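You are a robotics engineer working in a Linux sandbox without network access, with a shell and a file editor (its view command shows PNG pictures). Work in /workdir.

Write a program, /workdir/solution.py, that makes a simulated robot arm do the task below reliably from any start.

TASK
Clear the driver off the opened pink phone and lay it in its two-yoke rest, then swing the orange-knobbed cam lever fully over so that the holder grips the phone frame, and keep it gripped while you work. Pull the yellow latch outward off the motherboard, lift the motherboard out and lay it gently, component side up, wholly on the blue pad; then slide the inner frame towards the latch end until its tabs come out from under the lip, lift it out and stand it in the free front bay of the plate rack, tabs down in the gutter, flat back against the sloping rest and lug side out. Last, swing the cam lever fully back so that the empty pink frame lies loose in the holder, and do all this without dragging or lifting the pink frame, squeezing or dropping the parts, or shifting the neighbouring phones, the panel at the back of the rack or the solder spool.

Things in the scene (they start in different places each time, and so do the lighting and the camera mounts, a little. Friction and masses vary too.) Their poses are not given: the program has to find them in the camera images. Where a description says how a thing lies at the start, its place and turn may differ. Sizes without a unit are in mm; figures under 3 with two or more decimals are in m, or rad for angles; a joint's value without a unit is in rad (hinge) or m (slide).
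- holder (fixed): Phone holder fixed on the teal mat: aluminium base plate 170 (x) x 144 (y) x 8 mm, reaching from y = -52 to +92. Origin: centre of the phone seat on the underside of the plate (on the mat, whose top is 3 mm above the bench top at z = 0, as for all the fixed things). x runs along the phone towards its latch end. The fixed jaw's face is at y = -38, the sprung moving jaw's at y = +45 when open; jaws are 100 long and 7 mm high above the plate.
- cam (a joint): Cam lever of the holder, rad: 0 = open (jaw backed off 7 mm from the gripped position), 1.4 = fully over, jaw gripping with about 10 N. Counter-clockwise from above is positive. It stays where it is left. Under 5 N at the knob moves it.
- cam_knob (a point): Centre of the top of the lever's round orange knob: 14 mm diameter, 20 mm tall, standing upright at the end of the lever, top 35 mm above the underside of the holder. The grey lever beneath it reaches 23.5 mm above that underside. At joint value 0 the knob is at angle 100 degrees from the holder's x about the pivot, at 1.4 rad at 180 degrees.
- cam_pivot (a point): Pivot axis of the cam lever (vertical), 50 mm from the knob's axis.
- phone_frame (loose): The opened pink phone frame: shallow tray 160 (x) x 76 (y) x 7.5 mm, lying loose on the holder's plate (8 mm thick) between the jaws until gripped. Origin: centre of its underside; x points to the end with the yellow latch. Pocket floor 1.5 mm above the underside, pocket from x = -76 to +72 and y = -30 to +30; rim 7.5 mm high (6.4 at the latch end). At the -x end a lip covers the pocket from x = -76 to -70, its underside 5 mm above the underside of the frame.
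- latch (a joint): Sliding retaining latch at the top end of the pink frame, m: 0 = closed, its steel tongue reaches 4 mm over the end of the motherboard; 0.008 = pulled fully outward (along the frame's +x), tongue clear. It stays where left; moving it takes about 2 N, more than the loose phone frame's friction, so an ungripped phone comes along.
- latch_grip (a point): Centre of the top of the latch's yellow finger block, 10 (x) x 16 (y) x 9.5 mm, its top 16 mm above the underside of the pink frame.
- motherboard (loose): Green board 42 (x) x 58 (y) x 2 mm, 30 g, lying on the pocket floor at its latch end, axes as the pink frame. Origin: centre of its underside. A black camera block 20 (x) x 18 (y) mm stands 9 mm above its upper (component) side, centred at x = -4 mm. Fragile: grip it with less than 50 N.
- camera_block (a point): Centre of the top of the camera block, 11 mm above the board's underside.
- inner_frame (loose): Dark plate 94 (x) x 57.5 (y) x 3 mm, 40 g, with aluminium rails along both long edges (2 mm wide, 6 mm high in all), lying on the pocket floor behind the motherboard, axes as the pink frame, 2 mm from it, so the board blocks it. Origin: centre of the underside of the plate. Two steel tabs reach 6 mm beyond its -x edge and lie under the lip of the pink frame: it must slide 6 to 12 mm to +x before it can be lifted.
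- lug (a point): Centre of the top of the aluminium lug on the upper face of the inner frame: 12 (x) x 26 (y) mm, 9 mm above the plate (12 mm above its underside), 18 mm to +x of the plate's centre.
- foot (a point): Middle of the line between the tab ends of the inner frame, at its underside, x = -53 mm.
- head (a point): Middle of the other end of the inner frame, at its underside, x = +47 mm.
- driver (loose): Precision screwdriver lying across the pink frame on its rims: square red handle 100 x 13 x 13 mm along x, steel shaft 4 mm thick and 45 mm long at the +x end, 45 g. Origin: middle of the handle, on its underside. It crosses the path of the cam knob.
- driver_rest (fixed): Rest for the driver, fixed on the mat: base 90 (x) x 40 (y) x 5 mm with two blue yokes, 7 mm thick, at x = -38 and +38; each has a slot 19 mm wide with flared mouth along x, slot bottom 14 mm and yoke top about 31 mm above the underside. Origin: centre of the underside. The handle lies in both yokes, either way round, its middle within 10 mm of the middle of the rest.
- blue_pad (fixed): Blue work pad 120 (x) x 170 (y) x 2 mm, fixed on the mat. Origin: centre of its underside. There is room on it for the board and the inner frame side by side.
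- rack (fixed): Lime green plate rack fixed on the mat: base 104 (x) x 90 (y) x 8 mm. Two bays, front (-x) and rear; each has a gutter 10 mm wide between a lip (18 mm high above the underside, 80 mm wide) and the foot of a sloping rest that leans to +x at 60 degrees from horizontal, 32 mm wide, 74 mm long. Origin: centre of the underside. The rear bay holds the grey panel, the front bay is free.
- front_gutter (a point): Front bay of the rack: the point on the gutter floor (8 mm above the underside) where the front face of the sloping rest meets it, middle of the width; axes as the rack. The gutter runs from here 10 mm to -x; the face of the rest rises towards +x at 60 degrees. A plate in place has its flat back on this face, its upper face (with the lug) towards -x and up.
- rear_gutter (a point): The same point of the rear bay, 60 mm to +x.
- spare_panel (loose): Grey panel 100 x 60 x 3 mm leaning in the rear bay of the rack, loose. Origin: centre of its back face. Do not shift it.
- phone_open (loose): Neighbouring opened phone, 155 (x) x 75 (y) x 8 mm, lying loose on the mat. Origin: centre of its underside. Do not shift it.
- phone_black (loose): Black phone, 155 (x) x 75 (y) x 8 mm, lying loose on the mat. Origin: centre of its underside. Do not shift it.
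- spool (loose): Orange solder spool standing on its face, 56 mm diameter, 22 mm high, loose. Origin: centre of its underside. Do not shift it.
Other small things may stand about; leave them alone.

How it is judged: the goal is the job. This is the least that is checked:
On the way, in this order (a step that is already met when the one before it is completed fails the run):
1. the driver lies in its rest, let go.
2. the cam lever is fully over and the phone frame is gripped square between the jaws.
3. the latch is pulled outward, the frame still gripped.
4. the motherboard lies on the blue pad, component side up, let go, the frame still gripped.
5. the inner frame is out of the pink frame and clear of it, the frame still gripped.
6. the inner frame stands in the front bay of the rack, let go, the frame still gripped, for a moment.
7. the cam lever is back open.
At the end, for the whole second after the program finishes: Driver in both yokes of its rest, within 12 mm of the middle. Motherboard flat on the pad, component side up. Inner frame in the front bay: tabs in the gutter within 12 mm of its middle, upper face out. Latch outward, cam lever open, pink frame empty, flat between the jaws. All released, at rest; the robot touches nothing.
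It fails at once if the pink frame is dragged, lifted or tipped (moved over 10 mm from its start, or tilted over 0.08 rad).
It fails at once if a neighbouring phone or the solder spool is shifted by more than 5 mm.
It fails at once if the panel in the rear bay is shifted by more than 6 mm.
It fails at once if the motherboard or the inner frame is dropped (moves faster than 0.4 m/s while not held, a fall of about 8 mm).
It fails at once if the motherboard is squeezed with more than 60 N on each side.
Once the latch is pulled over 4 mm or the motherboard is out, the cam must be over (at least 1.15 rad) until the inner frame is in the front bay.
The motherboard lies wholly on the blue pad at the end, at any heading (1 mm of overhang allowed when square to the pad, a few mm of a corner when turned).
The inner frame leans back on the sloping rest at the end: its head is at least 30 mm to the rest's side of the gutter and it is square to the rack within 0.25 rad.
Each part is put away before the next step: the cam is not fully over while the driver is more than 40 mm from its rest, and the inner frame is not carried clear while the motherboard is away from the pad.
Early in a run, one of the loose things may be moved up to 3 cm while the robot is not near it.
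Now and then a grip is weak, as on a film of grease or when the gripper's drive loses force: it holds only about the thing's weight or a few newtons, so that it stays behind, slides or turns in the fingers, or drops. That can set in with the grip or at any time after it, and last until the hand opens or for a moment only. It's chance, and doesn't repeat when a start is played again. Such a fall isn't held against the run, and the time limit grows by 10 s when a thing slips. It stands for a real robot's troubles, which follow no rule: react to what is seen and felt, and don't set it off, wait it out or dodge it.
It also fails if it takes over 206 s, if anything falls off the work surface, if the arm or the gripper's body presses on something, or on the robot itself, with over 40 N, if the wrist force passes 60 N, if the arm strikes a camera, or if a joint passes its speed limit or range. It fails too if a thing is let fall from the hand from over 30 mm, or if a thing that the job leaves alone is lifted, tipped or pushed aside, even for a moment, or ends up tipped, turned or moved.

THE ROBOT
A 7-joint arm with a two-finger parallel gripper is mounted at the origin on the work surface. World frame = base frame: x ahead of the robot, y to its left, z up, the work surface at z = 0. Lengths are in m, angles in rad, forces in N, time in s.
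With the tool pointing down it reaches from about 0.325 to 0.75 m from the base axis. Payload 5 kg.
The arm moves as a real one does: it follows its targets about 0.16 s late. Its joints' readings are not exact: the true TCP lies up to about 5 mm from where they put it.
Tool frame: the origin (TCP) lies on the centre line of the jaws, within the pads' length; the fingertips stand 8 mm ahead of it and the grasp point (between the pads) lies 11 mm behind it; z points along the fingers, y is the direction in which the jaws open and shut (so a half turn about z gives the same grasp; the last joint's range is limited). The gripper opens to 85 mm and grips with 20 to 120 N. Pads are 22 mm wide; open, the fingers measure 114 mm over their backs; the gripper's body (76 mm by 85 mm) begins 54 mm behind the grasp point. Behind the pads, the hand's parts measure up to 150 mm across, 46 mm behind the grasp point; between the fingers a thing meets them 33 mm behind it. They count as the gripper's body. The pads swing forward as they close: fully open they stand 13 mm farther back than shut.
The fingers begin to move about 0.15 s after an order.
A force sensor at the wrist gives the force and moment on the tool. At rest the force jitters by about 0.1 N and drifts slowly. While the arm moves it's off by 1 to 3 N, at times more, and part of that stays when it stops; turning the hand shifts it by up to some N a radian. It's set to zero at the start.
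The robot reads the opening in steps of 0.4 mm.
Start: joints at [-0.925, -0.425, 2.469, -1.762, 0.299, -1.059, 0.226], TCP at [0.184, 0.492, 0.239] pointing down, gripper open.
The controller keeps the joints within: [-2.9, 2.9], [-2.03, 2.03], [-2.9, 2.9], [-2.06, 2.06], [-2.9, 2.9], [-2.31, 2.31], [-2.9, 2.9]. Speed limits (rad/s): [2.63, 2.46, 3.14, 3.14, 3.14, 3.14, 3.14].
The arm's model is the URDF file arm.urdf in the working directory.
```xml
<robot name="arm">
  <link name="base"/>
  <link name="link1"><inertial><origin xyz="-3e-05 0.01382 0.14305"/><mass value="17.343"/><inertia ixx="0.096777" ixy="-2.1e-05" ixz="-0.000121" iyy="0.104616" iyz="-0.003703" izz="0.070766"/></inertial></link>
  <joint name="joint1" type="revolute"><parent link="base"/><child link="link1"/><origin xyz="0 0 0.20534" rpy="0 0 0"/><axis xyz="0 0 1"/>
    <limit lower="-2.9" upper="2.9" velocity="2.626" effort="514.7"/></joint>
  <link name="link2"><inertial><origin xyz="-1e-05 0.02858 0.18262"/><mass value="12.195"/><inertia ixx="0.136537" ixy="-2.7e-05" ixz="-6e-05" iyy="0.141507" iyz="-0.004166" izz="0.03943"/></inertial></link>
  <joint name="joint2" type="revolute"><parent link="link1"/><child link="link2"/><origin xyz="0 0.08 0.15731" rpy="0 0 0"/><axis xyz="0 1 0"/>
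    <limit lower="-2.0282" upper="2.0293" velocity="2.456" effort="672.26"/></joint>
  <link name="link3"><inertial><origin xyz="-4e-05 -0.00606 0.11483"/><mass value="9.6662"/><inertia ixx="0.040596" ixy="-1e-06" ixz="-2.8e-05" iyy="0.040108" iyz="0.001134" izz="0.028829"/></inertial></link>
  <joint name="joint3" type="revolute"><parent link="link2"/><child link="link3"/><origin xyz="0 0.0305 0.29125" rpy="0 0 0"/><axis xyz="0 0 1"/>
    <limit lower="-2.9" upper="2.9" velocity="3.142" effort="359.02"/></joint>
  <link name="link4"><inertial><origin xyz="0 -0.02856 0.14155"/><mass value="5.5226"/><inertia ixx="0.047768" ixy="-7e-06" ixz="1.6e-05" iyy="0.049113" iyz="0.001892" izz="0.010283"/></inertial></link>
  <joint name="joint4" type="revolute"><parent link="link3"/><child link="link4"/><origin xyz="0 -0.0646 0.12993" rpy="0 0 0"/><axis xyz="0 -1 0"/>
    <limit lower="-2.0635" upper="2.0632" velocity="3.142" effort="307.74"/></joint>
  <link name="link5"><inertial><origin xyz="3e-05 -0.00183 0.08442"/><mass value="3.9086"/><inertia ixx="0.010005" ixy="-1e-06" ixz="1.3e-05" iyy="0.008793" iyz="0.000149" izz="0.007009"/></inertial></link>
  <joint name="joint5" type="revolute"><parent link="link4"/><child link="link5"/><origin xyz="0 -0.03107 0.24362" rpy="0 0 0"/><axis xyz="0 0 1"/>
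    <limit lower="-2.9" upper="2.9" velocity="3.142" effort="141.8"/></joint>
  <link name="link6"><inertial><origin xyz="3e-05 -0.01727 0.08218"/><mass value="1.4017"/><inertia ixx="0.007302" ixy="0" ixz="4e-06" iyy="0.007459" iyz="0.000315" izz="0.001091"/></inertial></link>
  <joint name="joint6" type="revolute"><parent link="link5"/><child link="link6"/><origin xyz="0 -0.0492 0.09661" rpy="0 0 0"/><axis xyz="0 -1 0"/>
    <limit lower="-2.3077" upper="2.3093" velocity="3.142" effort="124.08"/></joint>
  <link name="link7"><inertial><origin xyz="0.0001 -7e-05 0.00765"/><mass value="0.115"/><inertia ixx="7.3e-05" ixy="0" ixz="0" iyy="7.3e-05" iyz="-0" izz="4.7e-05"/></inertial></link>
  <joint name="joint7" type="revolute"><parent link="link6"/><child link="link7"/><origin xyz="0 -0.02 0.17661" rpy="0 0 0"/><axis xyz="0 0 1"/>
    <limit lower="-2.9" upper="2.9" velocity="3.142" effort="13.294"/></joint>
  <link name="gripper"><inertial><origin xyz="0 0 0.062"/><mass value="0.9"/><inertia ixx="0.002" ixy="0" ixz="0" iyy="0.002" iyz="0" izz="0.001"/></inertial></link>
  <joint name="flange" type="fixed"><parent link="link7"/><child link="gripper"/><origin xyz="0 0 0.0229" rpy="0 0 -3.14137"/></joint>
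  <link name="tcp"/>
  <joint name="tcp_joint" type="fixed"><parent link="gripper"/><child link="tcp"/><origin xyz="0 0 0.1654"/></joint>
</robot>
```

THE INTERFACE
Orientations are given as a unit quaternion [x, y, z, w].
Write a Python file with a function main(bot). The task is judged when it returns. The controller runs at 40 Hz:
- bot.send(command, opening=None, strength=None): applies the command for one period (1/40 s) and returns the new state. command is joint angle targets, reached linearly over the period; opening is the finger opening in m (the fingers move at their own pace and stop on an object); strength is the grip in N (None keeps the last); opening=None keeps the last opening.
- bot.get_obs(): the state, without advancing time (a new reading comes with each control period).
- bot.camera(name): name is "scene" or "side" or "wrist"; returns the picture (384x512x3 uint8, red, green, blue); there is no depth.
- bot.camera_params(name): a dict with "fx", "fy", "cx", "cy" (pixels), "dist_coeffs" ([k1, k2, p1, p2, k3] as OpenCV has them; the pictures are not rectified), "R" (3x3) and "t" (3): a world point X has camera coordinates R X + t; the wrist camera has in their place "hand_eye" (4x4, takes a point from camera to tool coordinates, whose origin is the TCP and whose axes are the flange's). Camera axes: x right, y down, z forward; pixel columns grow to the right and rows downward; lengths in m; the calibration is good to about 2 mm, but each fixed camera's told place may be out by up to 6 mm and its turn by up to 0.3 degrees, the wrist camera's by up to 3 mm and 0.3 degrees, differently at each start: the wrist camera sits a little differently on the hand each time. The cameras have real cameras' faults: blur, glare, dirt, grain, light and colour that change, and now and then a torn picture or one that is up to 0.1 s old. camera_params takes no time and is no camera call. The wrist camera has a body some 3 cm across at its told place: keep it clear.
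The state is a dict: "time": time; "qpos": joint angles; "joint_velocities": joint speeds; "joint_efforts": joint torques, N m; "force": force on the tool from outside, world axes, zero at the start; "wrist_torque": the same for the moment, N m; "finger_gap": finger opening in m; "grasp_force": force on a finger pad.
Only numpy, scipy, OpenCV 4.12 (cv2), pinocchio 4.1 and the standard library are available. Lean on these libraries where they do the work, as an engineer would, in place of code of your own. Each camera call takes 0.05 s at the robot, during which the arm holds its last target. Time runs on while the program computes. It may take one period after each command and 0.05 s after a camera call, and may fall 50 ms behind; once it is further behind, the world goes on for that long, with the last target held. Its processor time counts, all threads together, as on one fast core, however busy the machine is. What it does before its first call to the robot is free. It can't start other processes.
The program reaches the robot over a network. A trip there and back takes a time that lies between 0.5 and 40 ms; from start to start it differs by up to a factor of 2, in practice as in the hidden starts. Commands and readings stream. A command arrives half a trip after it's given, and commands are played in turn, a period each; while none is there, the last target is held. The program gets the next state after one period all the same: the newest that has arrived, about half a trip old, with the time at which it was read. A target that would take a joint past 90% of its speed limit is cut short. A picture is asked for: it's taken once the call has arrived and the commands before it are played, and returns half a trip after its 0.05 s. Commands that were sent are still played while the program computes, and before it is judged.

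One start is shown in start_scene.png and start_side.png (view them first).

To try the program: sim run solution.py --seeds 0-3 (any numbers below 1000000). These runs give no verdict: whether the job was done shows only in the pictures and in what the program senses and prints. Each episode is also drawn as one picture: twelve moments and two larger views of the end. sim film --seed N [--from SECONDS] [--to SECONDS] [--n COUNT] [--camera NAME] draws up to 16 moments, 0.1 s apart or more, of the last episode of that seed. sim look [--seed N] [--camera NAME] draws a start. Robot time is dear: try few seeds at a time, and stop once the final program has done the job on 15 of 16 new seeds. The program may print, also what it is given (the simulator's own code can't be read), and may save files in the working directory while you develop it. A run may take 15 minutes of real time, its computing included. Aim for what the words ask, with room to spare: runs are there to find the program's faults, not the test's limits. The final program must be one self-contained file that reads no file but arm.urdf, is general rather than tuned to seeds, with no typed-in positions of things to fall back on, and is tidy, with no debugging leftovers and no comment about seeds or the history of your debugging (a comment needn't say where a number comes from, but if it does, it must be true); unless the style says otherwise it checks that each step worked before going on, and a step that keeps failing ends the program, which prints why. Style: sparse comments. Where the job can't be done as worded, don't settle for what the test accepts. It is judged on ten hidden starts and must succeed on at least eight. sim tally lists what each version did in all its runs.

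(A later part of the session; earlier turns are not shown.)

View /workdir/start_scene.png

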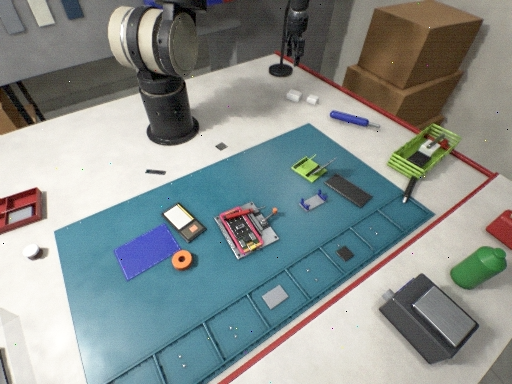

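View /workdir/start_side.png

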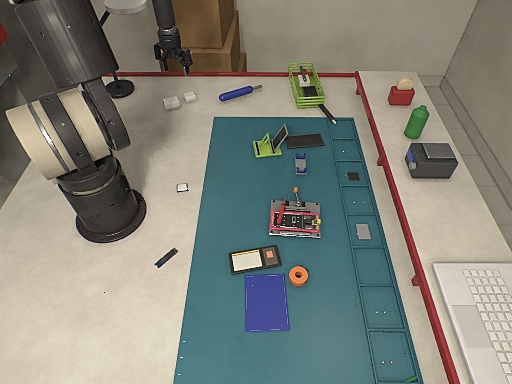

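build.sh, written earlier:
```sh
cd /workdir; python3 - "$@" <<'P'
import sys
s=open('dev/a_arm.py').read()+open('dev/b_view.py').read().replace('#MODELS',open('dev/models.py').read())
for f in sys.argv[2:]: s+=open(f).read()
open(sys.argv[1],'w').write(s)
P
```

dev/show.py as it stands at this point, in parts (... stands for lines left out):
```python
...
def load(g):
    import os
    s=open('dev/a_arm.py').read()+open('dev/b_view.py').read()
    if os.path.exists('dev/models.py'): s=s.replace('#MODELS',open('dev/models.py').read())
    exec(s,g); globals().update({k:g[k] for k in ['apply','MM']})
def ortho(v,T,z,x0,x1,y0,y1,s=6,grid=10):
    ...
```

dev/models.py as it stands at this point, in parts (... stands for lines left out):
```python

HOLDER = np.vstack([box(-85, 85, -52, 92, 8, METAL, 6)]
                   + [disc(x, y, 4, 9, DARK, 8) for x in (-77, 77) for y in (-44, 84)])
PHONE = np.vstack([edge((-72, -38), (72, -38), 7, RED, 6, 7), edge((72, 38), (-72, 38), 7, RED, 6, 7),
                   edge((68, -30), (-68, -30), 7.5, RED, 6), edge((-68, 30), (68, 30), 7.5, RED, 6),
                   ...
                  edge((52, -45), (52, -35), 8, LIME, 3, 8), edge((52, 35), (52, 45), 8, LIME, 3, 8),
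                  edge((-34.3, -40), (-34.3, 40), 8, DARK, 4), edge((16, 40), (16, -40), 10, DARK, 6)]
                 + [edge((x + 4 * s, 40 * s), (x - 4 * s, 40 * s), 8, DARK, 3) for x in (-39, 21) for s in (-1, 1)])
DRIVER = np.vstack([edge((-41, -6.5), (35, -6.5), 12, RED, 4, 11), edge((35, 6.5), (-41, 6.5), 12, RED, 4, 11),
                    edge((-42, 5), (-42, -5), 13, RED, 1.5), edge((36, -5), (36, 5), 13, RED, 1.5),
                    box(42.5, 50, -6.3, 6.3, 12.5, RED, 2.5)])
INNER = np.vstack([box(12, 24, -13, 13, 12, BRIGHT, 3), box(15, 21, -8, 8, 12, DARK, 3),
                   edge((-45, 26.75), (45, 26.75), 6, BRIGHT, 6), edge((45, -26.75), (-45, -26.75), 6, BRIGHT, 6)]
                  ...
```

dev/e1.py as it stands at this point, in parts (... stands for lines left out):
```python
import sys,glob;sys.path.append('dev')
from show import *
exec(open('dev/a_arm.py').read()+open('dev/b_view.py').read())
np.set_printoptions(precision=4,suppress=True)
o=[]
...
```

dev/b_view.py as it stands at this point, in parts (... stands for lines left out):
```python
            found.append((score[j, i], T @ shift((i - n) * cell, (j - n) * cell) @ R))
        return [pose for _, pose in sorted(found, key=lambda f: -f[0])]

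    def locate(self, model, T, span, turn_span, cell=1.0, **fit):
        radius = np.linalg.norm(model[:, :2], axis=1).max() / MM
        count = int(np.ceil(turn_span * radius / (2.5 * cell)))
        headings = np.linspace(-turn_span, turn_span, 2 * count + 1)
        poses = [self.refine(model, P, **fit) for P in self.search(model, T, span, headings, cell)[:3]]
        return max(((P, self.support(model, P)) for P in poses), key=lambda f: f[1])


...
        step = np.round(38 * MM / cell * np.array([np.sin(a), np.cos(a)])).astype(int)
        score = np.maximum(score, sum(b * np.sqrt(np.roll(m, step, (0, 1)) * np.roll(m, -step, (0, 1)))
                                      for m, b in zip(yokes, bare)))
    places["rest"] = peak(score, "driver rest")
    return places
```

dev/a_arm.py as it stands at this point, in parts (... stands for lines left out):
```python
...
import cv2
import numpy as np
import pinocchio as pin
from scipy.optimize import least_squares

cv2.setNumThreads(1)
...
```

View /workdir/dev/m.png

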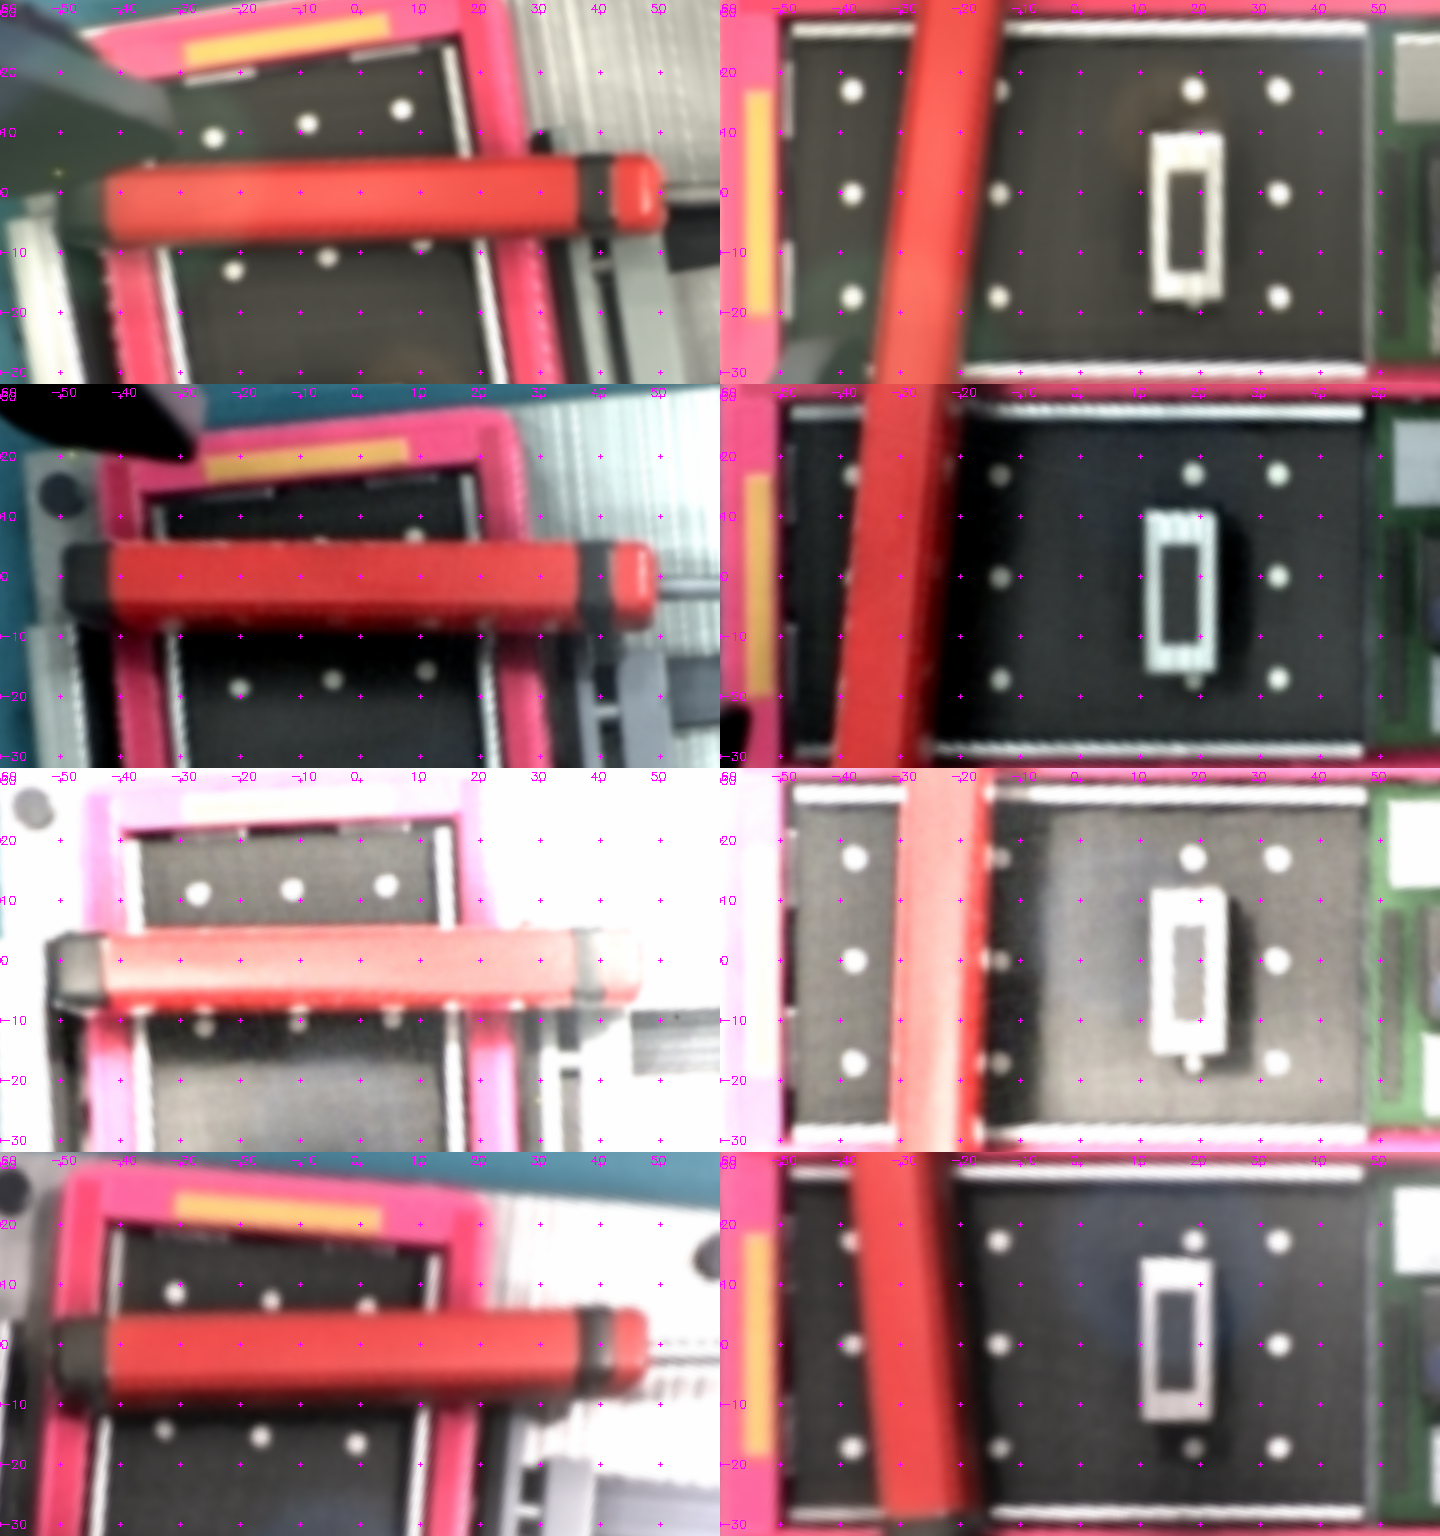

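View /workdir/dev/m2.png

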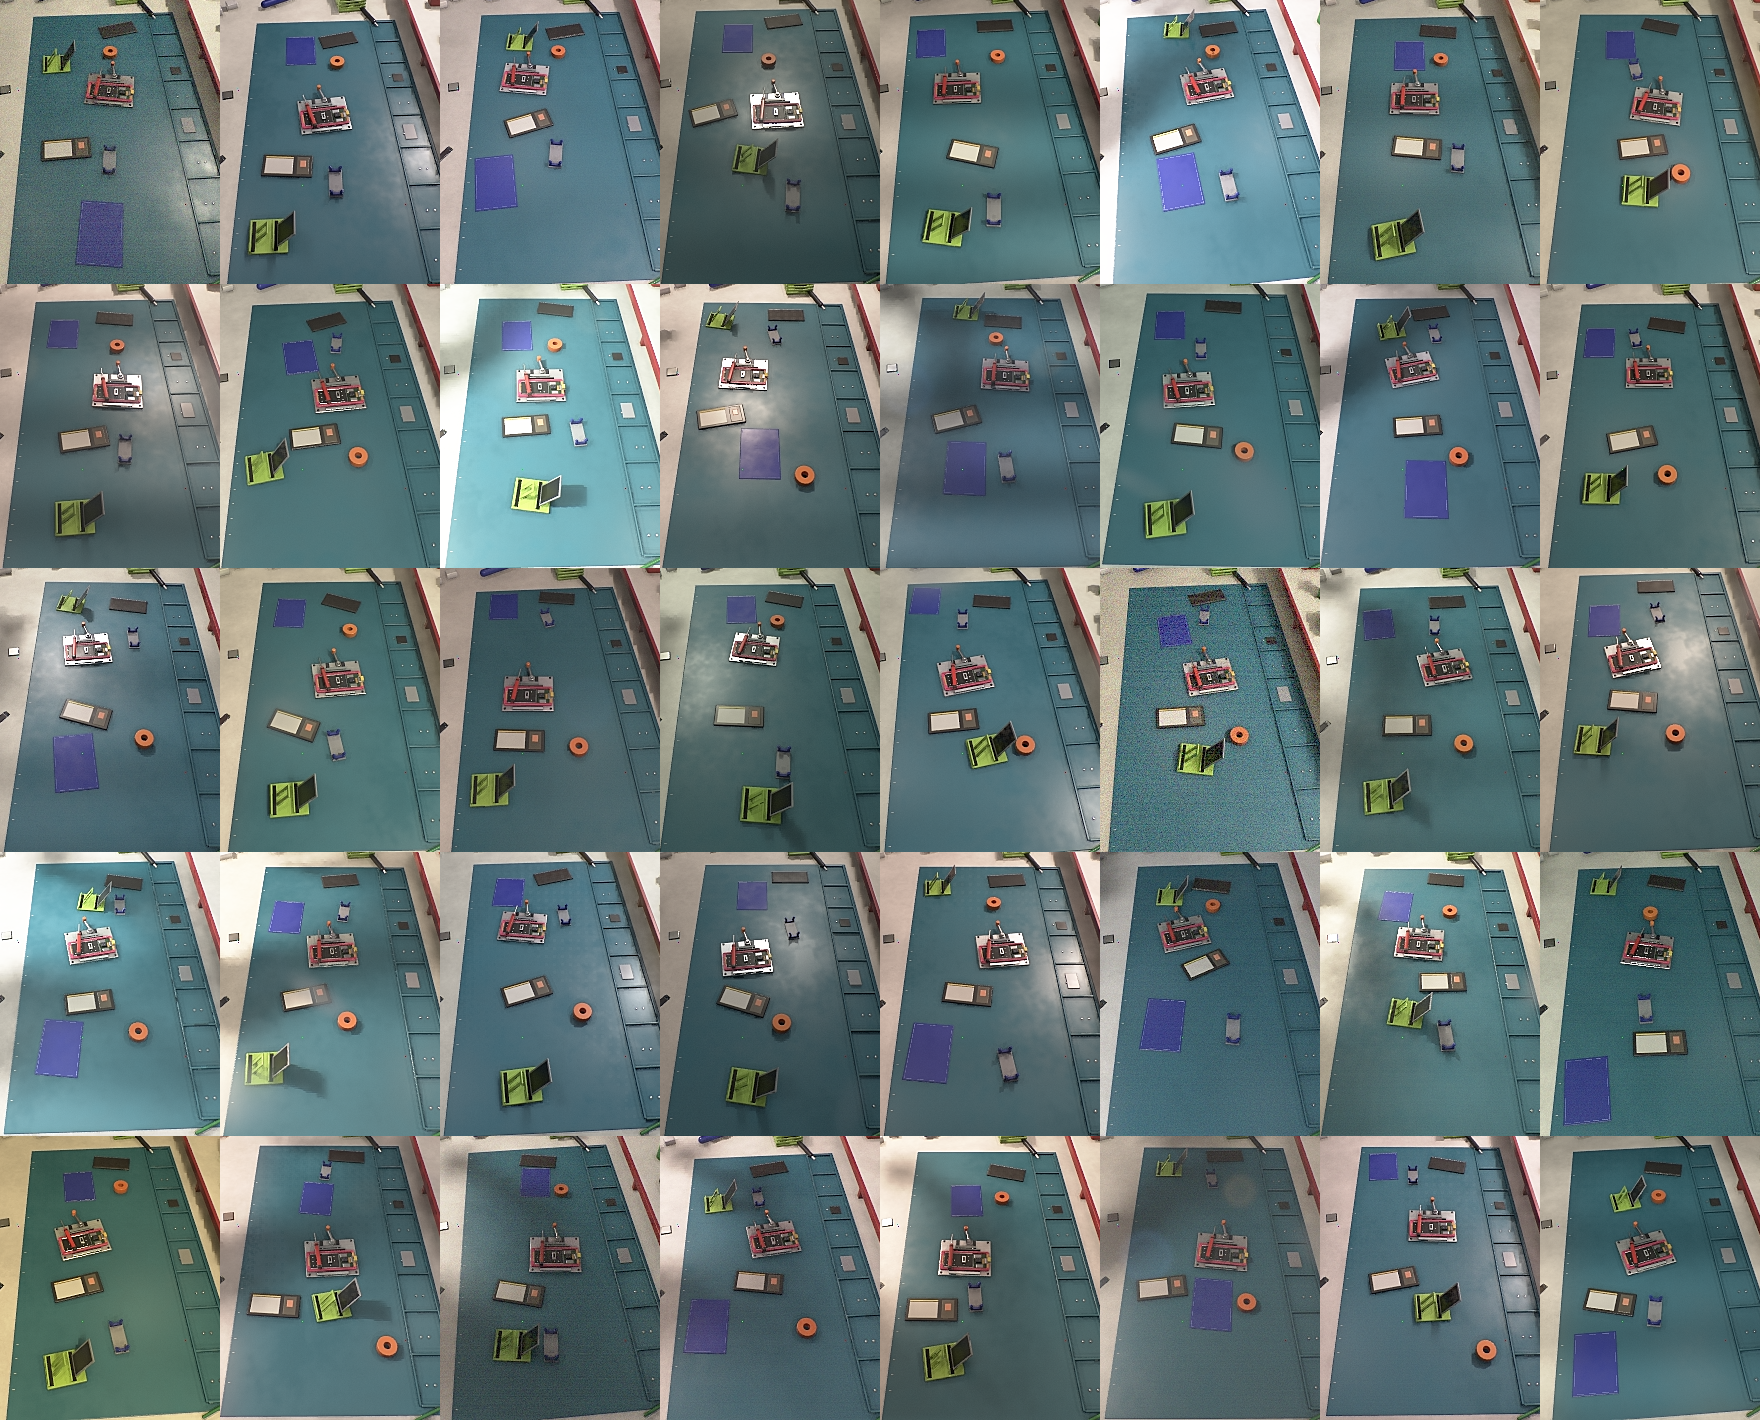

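```bash
cd /workdir; python3 - <<'E'
s=open('dev/models.py').read()
s=s.replace('disc(x, y, 4, 9, DARK, 8) for x in (-77, 77) for y in (-44, 84)','disc(x, y, 4.1, 9, DARK, 8) for x in (-76, 76) for y in (-44.6, 84.6)')
s=s.replace('(-41, -6.5), (35, -6.5)','(-41, -6.2), (35, -6.2)').replace('(35, 6.5), (-41, 6.5)','(35, 6.2), (-41, 6.2)').replace('box(42.5, 50, -6.3, 6.3,','box(42.3, 49.3, -5.8, 5.8,')
s+='''INNER_IN_PHONE = shift(-21, 0, 1.5)
BOARD_IN_PHONE = shift(49.2, 0, 1.5)
FULL_PHONE = np.vstack([PHONE, moved(INNER, INNER_IN_PHONE), moved(BOARD, BOARD_IN_PHONE)])

CAM_PIVOT = shift(10, 81)
CAM_ZERO = np.radians(100)
CAM_OVER = 1.4
LATCH_SHUT = 81.0
SLOPE = turn(y=-np.radians(60))
FRONT_BAY = shift(-34, 0, 8) @ SLOPE
INNER_IN_RACK = FRONT_BAY @ shift(53)
RACK_POINTS = np.vstack([apply(FRONT_BAY, lattice((0, 25, 50, 74), (-16, 0, 16), (0,))),
                         apply(shift(60) @ FRONT_BAY, lattice((40, 60, 75, 88, 100), range(-30, 31, 10), (0, 3))),
                         lattice((-48,), range(-40, 41, 20), (18,))])
DRIVER_POINTS = lattice(range(-50, 96, 12), (-7, 7), (0,))
BOARD_POINTS = lattice((-21, 0, 21), (-29, -10, 10, 29), (0,))
INNER_POINTS = lattice(range(-53, 48, 20), (-29, -10, 10, 29), (0,))
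'''
open('dev/models.py','w').write(s)
s=open('dev/b_view.py').read()
s=s.replace('''
#MODELS''','''

def moved(model, T):
    model = model.copy()
    model[:, :3] += T[:3, 3]
    return model


def lattice(xs, ys, zs):
    return np.array([(x, y, z) for x in xs for y in ys for z in zs]) * MM

#MODELS''')
s=s.replace('turn_span, cell=1.0, **fit):','turn_span, cell=1.0, accept=lambda pose: True, **fit):')
s=s.replace('''        poses = [self.refine(model, P, **fit) for P in self.search(model, T, span, headings, cell)[:3]]
        return max(((P, self.support(model, P)) for P in poses), key=lambda f: f[1])''','''        matches = [P for P in self.search(model, T, span, headings, cell) if accept(P)]
        poses = [self.refine(model, P, **fit) for P in matches[:3]]
        return max(((P, self.support(model, P)) for P in poses), key=lambda f: f[1], default=(T, 0.0))''')
open('dev/b_view.py','w').write(s)
E
cat > dev/c_job.py <<'E'


# ---------------------------------------------------------------- the job

TRAVEL_HEIGHT = 0.064
FREE_HEIGHT = (20, 20, 2, 1e-5, 1e-5, 0.3)
FREE_POSE = (20, 20, 10, 0.15, 0.15, 0.3)
RackPlan = namedtuple("RackPlan", "grip q_above q_staged lift arch")


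def lug_grip(lean, side):
    """Hand pose in the inner frame's axes: jaws across the lug's 12 mm, leaning towards +y."""
    tips = shift(18, -10 * np.sin(lean), 4.4 + 11 * abs(np.sin(lean)))
    return tips @ turn(x=-lean) @ turn(z=side * np.pi / 2) @ shift(z=8.2) @ DOWN


class Job:
    def __init__(self, bot):
        self.kin = Kinematics()
        self.bot, self.arm = bot, Arm(bot, self.kin)
        self.lens = dict(bot.camera_params("wrist"))
        self.hand_eye = np.array(self.lens["hand_eye"])
        self.holder = self.phone = self.rest = self.pad = self.rack = self.spool = None
        self.cargo = None
        self.last_seen = {}

    def say(self, text):
        print(f"{self.arm.state['time']:6.1f} s  {text}")

    # ------------------------------------------------------------ moving about

    def clearance(self, T, gap=None, cargo=None):
        """Distance from the hand and its cargo to the rack and its panel."""
        points = apply(self.rack, RACK_POINTS)
        room = hand_clearance(T, max(self.arm.gap, self.arm.opening) if gap is None else gap, points)
        return room if cargo is None else min(room, cdist(apply(T, cargo), points).min() - 6 * MM)

    def travel(self, T):
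        """Go to a downward pose above the things on the mat, climbing over the rack if need be."""
        arm, kin = self.arm, self.kin
        now = arm.pose
        for z in np.arange(0.0, 0.2, 0.015) + TRAVEL_HEIGHT:
            A, B = at_height(now, max(z, now[2, 3])), at_height(T, max(z, T[2, 3]))
            qa, qb = kin.follow(arm.q, A, 3), kin.posture(B)
            if qa is None or qb is None:
                continue
            path = [kin.forward(joint_path(qa, qb, s)) for s in np.linspace(0, 1, 21)]
            if all(P[2, 3] > TRAVEL_HEIGHT - 6 * MM and self.clearance(P, cargo=self.cargo) > 15 * MM for P in path):
                break
        else:
            raise Setback("there is no way to get there")
        if A[2, 3] > now[2, 3] + MM:
            arm.line(A, 0.6)
        arm.swing(qb, gentle=self.cargo is not None)
        if B[2, 3] > T[2, 3] + MM:
            arm.line(T)

    def hover(self, T):
        """Go to T, or as little above it as the rack allows."""
        while self.clearance(T, cargo=self.cargo) < 16 * MM:
            T = shift(z=10) @ T
        self.travel(T)

    def facing(self, T, prefer=None):
        """T or its half turn about the vertical: in the last joint's range and nearest the present heading."""
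        azimuth = np.arctan2(T[1, 3], T[0, 3]) + 0.1
        prefer = heading_of(self.arm.pose) if prefer is None else prefer

        def cost(P):
            joint = wrap(azimuth - heading_of(P))
            return abs(joint - wrap(azimuth - prefer)) + 10 * (abs(joint) > 2.6)
        return min((T, T @ turn(z=np.pi)), key=cost)

    def reach_down(self, T, opening):
        """Bring the hand to T along its own axis, from above."""
        arm = self.arm
        arm.opening = opening
        above = T @ shift(z=-max(20, (TRAVEL_HEIGHT - T[2, 3]) / MM))
        self.hover(level(above[:3, 3], heading_of(T)) @ DOWN)
        if abs(arm.gap - opening) > 3 * MM and not arm.held_width:
            arm.fingers_still()
        if separation(arm.pose, above)[1] > 0.02:
            arm.line(T @ shift(z=(arm.pose[2, 3] - T[2, 3]) / T[2, 2] / MM))
        arm.line(T, 0.2)
        arm.settle()

    def withdraw(self):
        """Back out along the hand's axis, and far enough to stand it upright."""
        T = self.arm.pose
        T = T @ shift(z=-np.clip((TRAVEL_HEIGHT + MM - T[2, 3]) / MM / max(-T[2, 2], 0.4), 0, 70))
        while T[2, 2] > -0.995 and self.clearance(level(T[:3, 3], heading_of(T)) @ DOWN) < 16 * MM:
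            T = T @ shift(z=-10)
        self.arm.line(T, 0.5)

    # ------------------------------------------------------------ looking

    def picture(self, name):
        return np.sort([self.bot.camera(name) for _ in range(3)], axis=0)[1]

    def fixed_view(self, name):
        params = self.bot.camera_params(name)
        T = np.eye(4)
        T[:3, :3], T[:3, 3] = params["R"], params["t"]
        return View(self.picture(name), params, inv(T))

    def view(self):
        self.arm.settle()
        return View(self.picture("wrist"), self.lens, self.arm.measured @ self.hand_eye,
                    clear_of_hand(self.lens, self.hand_eye, self.arm.gap))

    def look_at(self, T, heading, height, ahead=35):
        self.hover(level([T[0, 3], T[1, 3], height], heading) @ shift(-ahead) @ DOWN)
        return self.view()

    def find(self, name, model, guess, span, turn_span, heading, height=0.07, need=0.6, ahead=35, **options):
        """Locate a thing from above, from other sides too if glare or dirt spoils the view."""
        best = (guess, 0.0)
        for swivel, rise, back in ((0, 0, 0), (0.7, 0.02, 20), (-0.6, 0.04, -10)):
            view = self.look_at(guess, heading + swivel, height + rise, ahead + back)
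            best = max(best, view.locate(model, guess, span, turn_span, **options), key=lambda f: f[1])
            if best[1] >= need:
                break
        if best[1] < 0.75 * need:
            raise Setback(f"the {name} is not where it should be")
        return best[0]

    def look_around(self):
        arm = self.arm
        views = [self.fixed_view("scene"), self.fixed_view("side")]
        for y in (0.25, -0.25):
            arm.swing(self.kin.posture(level([0.52, y, 0.27], 0) @ DOWN))
            views.append(self.view())
        places = survey(views)
        self.holder, self.rest, self.spool = places["holder"], places["rest"], places["spool"]
        found = {}
        for name, model in (("rack", RACK), ("pad", PAD)):
            best = (None, 0.0)
            for view in [views[2 if places[name][1, 3] > 0 else 3], views[1], views[0]]:
                best = max(best, view.locate(model, places[name], 36, np.pi, 2.0), key=lambda f: f[1])
                if best[1] > 0.6:
                    break
            if best[1] < 0.45:
                raise Setback(f"the {name} cannot be made out")
            found[name] = best[0]
        self.rack, self.pad = found["rack"], found["pad"]

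    def calibrate(self):
        """Find the holder and where the camera sits on the hand: views at three headings and a touch."""
        arm = self.arm
        arm.opening = 0.085
        phone = self.find("pink frame", FULL_PHONE, self.holder @ shift(z=8), 50, np.pi, 0, 0.18, ahead=0, cell=2.0)
        holder, seen = phone @ shift(0, -3.5, -8), []

        def record(view):
            P, support = view.locate(FULL_PHONE, phone, 12, 0, slack=(20, 20, 4, 0.005, 0.005, 0.3))
            H, _ = view.locate(HOLDER, P @ shift(0, -3.5, -8), 34, 0.08, 1.5, slack=FREE_HEIGHT)
            if support > 0.45:
                seen.append((view, view.camera @ inv(self.hand_eye),
                             view.find_edges(HOLDER, H, 2), view.find_edges(FULL_PHONE, P, 2)))
            return level(H[:3, 3], heading_of(H))

        record(self.view())
        for heading in (-1.5, 0.0, 1.5):
            holder = record(self.look_at(phone @ shift(y=10), heading_of(phone) + heading, 0.11, ahead=0))
        if len(seen) < 3:
            raise Setback("the holder cannot be made out")

        self.reach_down(self.facing(at_height(holder, MAT_TOP) @ shift(62, 68, 25) @ turn(z=np.pi / 2) @ DOWN), 0.012)
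        if arm.touch(-UP, 18, speed=4.0) is None:
            raise Setback("the holder's plate cannot be felt")
        holder[2, 3] = arm.pose[2, 3] - tip_reach(arm.gap) - 8 * MM
        phone[2, 3] = holder[2, 3] + 8 * MM
        self.withdraw()

        slack = np.array([4, 4, 4, 0.006, 0.006, 0.006, 20, 20, 1e-3, 0.005, 0.005, 0.1, 20, 20, 0.1, 0.005])
        relative = inv(holder) @ phone

        def unpack(x):
            x = x * slack
            H = holder @ nudge(x[6:12])
            lens = dict(self.lens, fx=self.lens["fx"] * (1 + x[15]), fy=self.lens["fy"] * (1 + x[15]))
            return nudge(x[:6]) @ self.hand_eye, lens, H, H @ relative @ shift(x[12], x[13]) @ turn(z=x[14])

        def misfit(x):
            hand_eye, lens, H, P = unpack(x)
            parts = []
            for view, hand, holder_edges, phone_edges in seen:
                view.camera, view.params = hand @ hand_eye, lens
                parts += [view.misfit(holder_edges, H), view.misfit(phone_edges, P)]
            return np.concatenate(parts)

        self.hand_eye, self.lens, self.holder, self.phone = unpack(robust_fit(misfit, np.zeros(len(slack))))

    def find_rest(self):
        self.rest = self.find("driver rest", REST, self.rest, 30, np.pi / 2, 0, ahead=55, cell=1.5, slack=FREE_HEIGHT)

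    def in_hand(self, model, grip, slack):
        """The hand's pose in the axes of the part it holds, as the wrist camera sees it now."""
        view = self.view()
        hand = view.camera @ inv(self.hand_eye)
        part = view.refine(model, hand @ inv(grip), slack, reaches=(10, 6, 3, 2))
        if view.support(model, part) < 0.45:
            raise Setback("it has shifted in the fingers")
        return inv(part) @ hand

    def lift(self, points, grip):
        self.cargo = apply(inv(grip), points)
        self.arm.line(shift(z=12) @ self.arm.pose, 0.15)

    def let_go(self, opening):
        self.arm.release(opening)
        self.cargo = None

    # ------------------------------------------------------------ driver

    def off_the_rims(self, driver):
        T = inv(self.phone) @ driver
        x, y = T[:2, 3] / MM
        return not (abs(np.sin(heading_of(T))) < 0.15 and abs(x) < 60 and abs(abs(y) - 34) < 9)

    def driver_seat(self, grip):
        """Driver pose in the rest: shaft clear of the rest of the scene, rolled if the panel is in the way."""
        others = np.vstack([[self.knob_pose(a)[:3, 3] + 20 * MM * UP for a in np.linspace(0, CAM_OVER, 8)],
                            apply(self.rack, RACK_POINTS), apply(self.spool, lattice((-20, 20), (-20, 20), (20,))),
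                            apply(self.pad, lattice((-20, 20), range(-50, 51, 25), (20,)))])
        options = []
        for half in (0, np.pi):
            for roll in (0, 0.12, -0.12, 0.24, -0.24, 0.36, -0.36, 0.48, -0.48, 0.6, -0.6):
                axis = 14 + 6.5 * (np.cos(roll) + abs(np.sin(roll)))
                seat = self.rest @ turn(z=half) @ shift(z=axis) @ turn(x=roll) @ shift(z=-6.5)
                hand = seat @ grip
                joint = wrap(np.arctan2(hand[1, 3], hand[0, 3]) + 0.1 - heading_of(hand))
                room = min(self.clearance(hand @ shift(z=-d), 0.024) for d in (0, 15, 30, 50))
                shaft_room = cdist(apply(seat, lattice((60, 80, 95), (0,), (6.5,))), others).min()
                cost = (max(0, 9 - room / MM) * 5 + max(0, 35 - shaft_room / MM) + 10 * abs(roll)
                        + 0.3 * abs(joint - self.arm.q[6]) + 100 * (abs(joint) > 2.7))
                options.append((cost, seat))
        return min(options, key=lambda o: o[0])[1]

    def put_driver_away(self):
        arm = self.arm
        arm.opening = 0.05
        across = self.facing(self.phone @ shift(-30, 10, 7.5) @ turn(z=np.pi / 2), -np.sign(self.rest[1, 3]))
        driver = self.find("driver", DRIVER, across, 70, np.pi, heading_of(across), 0.1, need=0.65,
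                           cell=1.5, accept=self.off_the_rims)
        hand = self.facing(driver @ shift(4, 0, 10.5) @ DOWN)
        grip = inv(driver) @ hand
        self.reach_down(hand, 0.026)
        arm.grip(13 * MM, 50)
        self.lift(DRIVER_POINTS, grip)
        grip = self.in_hand(DRIVER, grip, (2, 1, 1, 1e-3, 0.05, 0.02))
        self.reach_down(shift(z=5) @ self.driver_seat(grip) @ grip, 0.0)
        if arm.touch(-UP, 11) is None:
            raise Setback("the yokes cannot be felt")
        self.let_go(0.024)
        self.withdraw()
        arm.opening = 0.04
        driver = self.find("driver", DRIVER, self.rest @ shift(z=14), 25, np.pi, heading_of(arm.pose), ahead=25)
        x, y, _ = (inv(self.rest) @ driver)[:3, 3] / MM
        self.say(f"driver at {x:.1f}, {y:.1f} mm from the middle of its rest")
        if abs(x) > 8 or abs(y) > 4.5:
            raise Setback("the driver is not in its yokes")

    # ------------------------------------------------------------ cam and latch

    def knob_pose(self, angle):
        """On the holder's underside below the knob, x towards the pivot."""
        return self.holder @ CAM_PIVOT @ turn(z=CAM_ZERO + angle - np.pi) @ shift(-50)

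    def cam_angle(self):
        middle = self.knob_pose(CAM_OVER / 2)

        def from_pivot(T):
            return apply(inv(self.holder @ CAM_PIVOT), T[:3, 3])[:2] / MM

        for swivel, rise in ((0, 0), (0.6, 0.02), (-0.6, 0.04)):
            view = self.look_at(middle, heading_of(middle) + swivel, 0.08 + rise, ahead=45)
            stops = [self.knob_pose(a) for a in np.arange(-0.06, CAM_OVER + 0.07, 0.02)]
            knob = view.refine(KNOB, max(stops, key=lambda T: view.support(KNOB, T)), (5, 5, 0.01, 1e-5, 1e-5, 1e-3))
            if view.support(KNOB, knob) > 0.6:
                x, y = from_pivot(knob)
                return wrap(np.arctan2(y, x) - CAM_ZERO)
        raise Setback("the cam knob cannot be made out")

    def swing_cam(self, goal):
        """Take the knob loosely between the pads and lead it round to its stop."""
        arm = self.arm
        arm.opening = 0.03
        start = self.cam_angle()
        sense = 1 if goal else -1

        def hand(angle, skew):
            return self.knob_pose(angle) @ shift(z=34) @ turn(z=skew) @ DOWN

        def room(skew):
            return min(self.clearance(hand(a, skew), 0.024) for a in np.linspace(0, CAM_OVER, 8))

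        skew = max((0, 0.3, -0.3, 0.6, -0.6), key=lambda k: min(room(k), 8 * MM))
        self.reach_down(hand(start, skew), 0.024)
        arm.strength = 20.0
        arm.release(0.015)
        near = goal - sense * 0.06
        if sense * (near - start) > 0:
            for s in ease(0.6 + 1.5 * abs(near - start)):
                arm.step(hand(start + s * (near - start), skew))
                if np.linalg.norm(arm.force_rise()) > 15:
                    raise Setback("the cam lever is blocked")
        else:
            near = start
        arm.feel(lambda s: hand(near + sense * s / 50, skew), 50 * abs(goal - near) + 3, threshold=5.0)
        arm.release(0.024)
        self.withdraw()
        angle = self.cam_angle()
        self.say(f"cam at {angle:.2f} rad")
        if abs(angle - goal) > 0.06:
            raise Setback("the cam lever is short of its stop")

    def clamp(self):
        self.swing_cam(CAM_OVER)
        self.arm.opening = 0.085
        self.phone = self.find("pink frame", FULL_PHONE, self.phone, 10, 0.05, heading_of(self.holder), 0.09, ahead=5)
        T = inv(self.holder) @ self.phone
        if abs(T[1, 3]) > 1.5 * MM or abs(heading_of(T)) > 0.03:
            raise Setback("the pink frame is not square between the jaws")

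    def latch_travel(self):
        middle = self.phone @ shift(LATCH_SHUT + 4)
        latch = self.find("latch", LATCH, middle, 6, 0, heading_of(self.phone), ahead=50,
                          slack=(10, 1, 0.01, 1e-5, 1e-5, 1e-3))
        return (inv(self.phone) @ latch)[0, 3] / MM - LATCH_SHUT

    def pull_latch(self):
        arm = self.arm
        arm.opening = 0.028
        out = self.latch_travel()
        self.reach_down(self.phone @ shift(LATCH_SHUT + out, 0, 18.2) @ DOWN, 0.028)
        arm.grip(16 * MM, 20)
        arm.touch(self.phone[:3, 0], 8.3 - np.clip(out, 0, 7), speed=4.0, threshold=5.0)
        arm.release(0.028)
        self.withdraw()
        out = self.latch_travel()
        self.say(f"latch {out:.1f} mm out")
        if out < 6.8:
            raise Setback("the latch is not fully out")

    # ------------------------------------------------------------ motherboard

    def pad_spot(self, y):
        """A place on the pad, y mm from its middle and away from the holder."""
        return self.pad @ shift(0, -y * np.sign(apply(inv(self.pad), self.holder[:3, 3])[1]), 2)

    def put_board_away(self):
        arm = self.arm
        arm.opening = 0.03
        guess = self.phone @ BOARD_IN_PHONE
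        side = turn(z=np.pi / 2 * np.sign(self.pad[1, 3]))
        board = self.find("motherboard", BOARD, guess, 8, 0.1, heading_of(guess @ side), ahead=40)
        hand = self.facing(board @ shift(-4, 0, 12.8) @ side @ DOWN)
        grip = inv(board) @ hand
        self.reach_down(hand, 0.03)
        arm.grip(20 * MM, 25)
        self.lift(BOARD_POINTS, grip)
        grip = self.in_hand(BOARD, grip, (1, 2, 2, 0.05, 1e-3, 0.02))
        hand = self.facing(self.pad_spot(30) @ shift(z=12.8) @ side @ DOWN)
        self.reach_down(shift(z=6) @ hand, 0.0)
        if arm.touch(-UP, 14, speed=2.5, threshold=2.5) is None:
            raise Setback("the pad cannot be felt")
        board = arm.pose @ inv(grip)
        self.let_go(0.032)
        self.withdraw()
        board = self.find("motherboard", BOARD, board, 10, 0.1, heading_of(arm.pose))
        x, y, _ = np.abs(apply(inv(self.pad) @ board, BOARD_POINTS)).max(0) / MM
        self.say(f"motherboard {min(60 - x, 85 - y):.0f} mm inside the edge of the pad")
        if x > 57 or y > 82:
            raise Setback("the motherboard is not wholly on the pad")

    # ------------------------------------------------------------ inner frame

    def plan_rack(self, inner):
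        """Choose how to hold the lug so that the arm can reach both the frame and the front bay."""
        kin = self.kin
        seat = self.rack @ INNER_IN_RACK
        outward = np.sign(self.rack[1, 3])
        azimuth = np.arctan2(self.rack[1, 3], self.rack[0, 3])
        options = []
        for lean in (0, 0.2, 0.4, 0.6):
            for side in (-1, 1):
                grip = lug_grip(outward * lean, side)
                hand = inner @ grip
                if min(self.clearance(shift(z=z) @ hand, 0.024) for z in (0, 30, 60)) < 15 * MM:
                    continue
                above = at_height(hand, TRAVEL_HEIGHT)
                q_above = kin.posture(level(above[:3, 3], heading_of(hand)) @ DOWN)
                q_above = None if q_above is None else kin.follow(q_above, above)
                if q_above is None or kin.follow(q_above, hand, 3) is None:
                    continue
                for flip in (1, -1):
                    seed = np.array([azimuth + 0.6 * outward, 1.0, 0, -1.7, -1.2 * outward * flip, -flip, 0])
                    seed[6] = heading_of(inv(kin.forward(seed)) @ seat @ grip)
                    q = kin.inverse(seat @ shift(30, 0, 25) @ grip, seed, relax=40)
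                    q_seat = None if q is None else kin.follow(q, seat @ shift(-4, 0, -3) @ grip, 4)
                    q_out = None if q_seat is None else kin.follow(q_seat, seat @ shift(z=35) @ grip, 3)
                    if q_out is None:
                        continue
                    margin = (Q_LIMIT - np.abs([q, q_seat, q_out])).min()
                    cost = (2.5 * lean + 0.5 * np.abs(q - q_above).max() + 1.5 * abs(q[2])
                            + 20 * max(0, 0.12 - margin) + 2 * np.abs(q - q_seat).max() + 1.5 * lean * (side == outward))
                    options.append((cost, grip, q_above, q))
        for _, grip, q_above, q in sorted(options, key=lambda o: o[0]):
            cargo = apply(inv(grip), INNER_POINTS)
            for lift, arch in ((0.075, 0), (0.075, 0.07), (0.1, 0.12), (0.14, 0.2), (0.18, 0.3), (0.18, 0.45)):
                q_lifted = kin.follow(q_above, at_height(inner @ grip, lift), 3)
                if q_lifted is None:
                    continue
                path = (kin.forward(joint_path(q_lifted, q, s, arch)) for s in np.linspace(0, 1, 40))
                if all(self.clearance(P, 0.024, cargo) > 14 * MM and apply(P, cargo)[:, 2].min() > 0.046 for P in path):
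                    return RackPlan(grip, q_above, q, lift, arch)
        raise Setback("the arm cannot reach the front bay")

    def put_inner_away(self):
        arm = self.arm
        arm.opening = 0.06
        guess = self.phone @ INNER_IN_PHONE
        plan = self.plan_rack(guess)
        inner = self.find("inner frame", INNER, guess, 14, 0.05, heading_of(guess @ plan.grip), ahead=40)
        self.reach_down(inner @ shift(0.5) @ plan.grip, 0.024)
        arm.grip(12 * MM, 60)
        slide = -12 - (inv(self.phone) @ inner)[0, 3] / MM
        if arm.touch(self.phone[:3, 0], slide, speed=6.0, threshold=6.0) is not None:
            raise Setback("the inner frame does not slide")
        self.lift(INNER_POINTS, plan.grip)
        grip = self.in_hand(INNER, plan.grip, (1, 2, 2, 0.05, 0.01, 0.02))
        arm.line(at_height(arm.pose, plan.lift))
        q_lifted = arm.q
        arm.swing(plan.q_staged, True, plan.arch)
        grip = self.in_hand(INNER, grip, (1, 2, 2, 0.05, 0.01, 0.02))
        rack, support = self.view().locate(RACK, self.rack, 10, 0, slack=(4, 4, 3, 1e-5, 1e-5, 0.01))
        seat = self.rack @ INNER_IN_RACK
        arm.line(seat @ shift(20, 0, 6) @ grip)
        arm.line(seat @ shift(10, 0, 6) @ grip, 0.1)
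        if arm.touch(-seat[:3, 2], 14) is None:
            raise Setback("the sloping rest cannot be felt")
        arm.line(shift(*(0.8 * seat[:3, 2])) @ arm.pose)
        if arm.touch(-seat[:3, 0], 20) is None:
            raise Setback("the gutter cannot be felt")
        placed = arm.pose @ inv(grip)
        self.let_go(0.024)
        arm.line(shift(*(30 * seat[:3, 2])) @ arm.pose)
        view = self.view()
        inner = view.refine(INNER, placed, (4, 4, 4, 0.03, 0.05, 0.05), reaches=(8, 5, 3, 2))
        support = view.support(INNER, inner)
        distance, angle = separation(inner, seat)
        self.say(f"inner frame {distance / MM:.1f} mm and {angle:.2f} rad from its seat in the rack {support}")
        arm.swing(plan.q_staged)
        arm.swing(q_lifted, arch=plan.arch)

    def unclamp(self):
        self.swing_cam(0.0)

    # ------------------------------------------------------------ sequence

    def attempt(self, name, step, tries=1):
        for _ in range(tries):
            try:
                return step()
            except Setback as setback:
                self.say(f"{name}: {setback}")
        raise Failure(f"{name} failed {tries} times")

    def run(self):
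        self.attempt("looking around", self.look_around)
        self.attempt("calibrating", self.calibrate)
        self.attempt("finding the rest", self.find_rest)
        self.attempt("driver", self.put_driver_away)
        self.attempt("clamping", self.clamp)
        self.attempt("latch", self.pull_latch)
        self.attempt("motherboard", self.put_board_away)
        self.attempt("inner frame", self.put_inner_away)
        self.attempt("unclamping", self.unclamp)


def main(bot):
    job = Job(bot)
    try:
        job.run()
        job.say("done")
    except Failure as failure:
        job.say(f"giving up: {failure}")
E
sed -i 's/^from scipy.optimize import least_squares/&\nfrom scipy.spatial.distance import cdist/' dev/a_arm.py
cat > dev/dbg.py <<'E'


import pickle,traceback,time
np.set_printoptions(precision=2,suppress=True,linewidth=170)
_main=main
def main(bot):
    log=[];views=[];out=[];jobs=[]
    names={id(v):k for k,v in globals().items() if k.isupper()}
    def P(*a): out.append(f"{bot.get_obs()['time']:6.1f} "+" ".join(str(x) for x in a))
    def six(T): return np.r_[T[:3,3]*1e3,pin.log3(T[:3,:3])*57.3]
    def wrapm(C,n,post):
        f=getattr(C,n)
        def g(self,*a,**k):
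            r=f(self,*a,**k);post(self,r,*a,**k);return r
        setattr(C,n,g)
    wrapm(Job,'__init__',lambda s,r,*a:jobs.append(s))
    s0=Arm.send
    def send(s,q):
        try: s0(s,q)
        finally: log.append((q,dict(s.state),s.opening,s.strength))
    Arm.send=send
    def vw(s,r,*a): r.fits=[];views.append((s.arm.state['time'],r))
    wrapm(Job,'view',vw);wrapm(Job,'fixed_view',vw)
    def loc(s,r,m,T,*a,**k): P(' v',len(views)-1,'locate',names.get(id(m)),six(inv(T)@r[0]),round(r[1],2));getattr(s,'fits',[]).append((m,r[0]))
    wrapm(View,'locate',loc)
    def ih(s,r,m,g,*a,**k):
        v=views[-1][1];m=getattr(m,'model',m)
        if r is None: P(' v',len(views)-1,'in_hand None');return
        T=v.camera@inv(s.hand_eye)@inv(r);P(' v',len(views)-1,'in_hand',six(g@inv(r)),round(v.support(m,T),2));v.fits.append((m,T))
    wrapm(Job,'in_hand',ih)
    def pk(n):
        F=np.array([l[1]['force'] for l in log[-n:]]);return np.linalg.norm(F-F[0],axis=1).max().round(1)
    wrapm(Arm,'feel',lambda s,r,p,l,*a,**k:P('   feel',r and round(r,2),'of',round(l,1),'peak',pk(25)))
    wrapm(Arm,'grip',lambda s,r,*a,**k:P('   grip',round(s.gap*1e3,1),round(s.state['grasp_force'],1),s.force_rise(),pk(25)))
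    wrapm(Job,'say',lambda s,r,t:P(t))
    wrapm(Job,'calibrate',lambda s,r:P('cal',six(s.hand_eye@inv(bot.camera_params('wrist')['hand_eye'])),round(s.lens['fx'],1),six(s.holder),'rack',six(s.rack)))
    wrapm(Job,'plan_rack',lambda s,r,*a,**k:P('plan',r and (six(r.grip),*r[1:])))
    try:_main(bot)
    except Exception: print(traceback.format_exc())
    tag=f"{int(jobs[0].holder[0,3]*100)}_{int(jobs[0].holder[1,3]*100)}_{int(time.time()*1000)%100000}";print("tag",tag)
    open(f"/workdir/data/r_{tag}.txt","w").write("\n".join(out)+"\n")
    pickle.dump((log,[(t,v.image.astype(np.uint8),v.params,v.camera,v.usable,v.fits) for t,v in views]),open(f"/workdir/data/r_{tag}.pk","wb"))
E
cat > dev/go.sh <<'E'
cd /workdir; sh dev/build.sh solution.py dev/c_job.py; sh dev/build.sh dev/run.py dev/c_job.py dev/dbg.py $3
sim run dev/run.py --seeds $1 > dev/last.txt; cat dev/last.txt >> dev/all.txt
grep -v drawn dev/last.txt | sed 's/peaks (.*limit)/peaks/'
[ "$2" = v ] && for t in $(grep -o 'tag .*' dev/last.txt | cut -d' ' -f2); do echo == $t; cat data/r_$t.txt; done
E
sh dev/go.sh 0 v
```

```text
seed 0: ran (22.61 s, 0.64 s of it while the program computed)
  peaks: {'wrist_N': 18.97, 'joint_speed': 0.62}
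  printed:
      21.3 s  calibrating: the hand ran into something
      21.3 s  giving up: calibrating failed 1 times
    tag 58_-5_17299
1 run
== 58_-5_17299
   6.8  v 3 locate RACK [ 4.23 10.66  0.   -0.    0.   12.48] 0.87
   6.9  v 3 locate PAD [   3.07    2.94    0.     -0.      0.   -176.78] 1.0
   9.2  v 4 locate FULL_PHONE [20.24 -7.89 -0.    0.   -0.   -9.28] 0.82
   9.5  v 5 locate FULL_PHONE [-0.38 -0.02 -3.28 -0.02 -0.29 -0.04] 0.87
   9.5  v 5 locate HOLDER [-0.48 -0.53  3.47  0.    0.   -0.57] 0.89
  11.8  v 6 locate FULL_PHONE [ 2.18  3.78 -3.6   0.05 -0.12 -0.12] 0.84
  11.8  v 6 locate HOLDER [-0.77 -1.71  3.12  0.   -0.   -0.5 ] 0.84
  13.8  v 7 locate FULL_PHONE [-0.29 -0.07 -1.28  0.06 -0.12 -0.02] 0.83
  13.8  v 7 locate HOLDER [-0.43 -0.75  1.37  0.    0.   -0.58] 0.86
  15.8  v 8 locate FULL_PHONE [ 2.78 -2.9  -1.5  -0.03 -0.28  0.03] 0.88
  15.8  v 8 locate HOLDER [-1.11 -0.15  1.47 -0.    0.   -0.63] 0.78
  21.0    feel 8.94 of 18 peak 18.7
  21.3 calibrating: the hand ran into something
  21.3 giving up: calibrating failed 1 times
```

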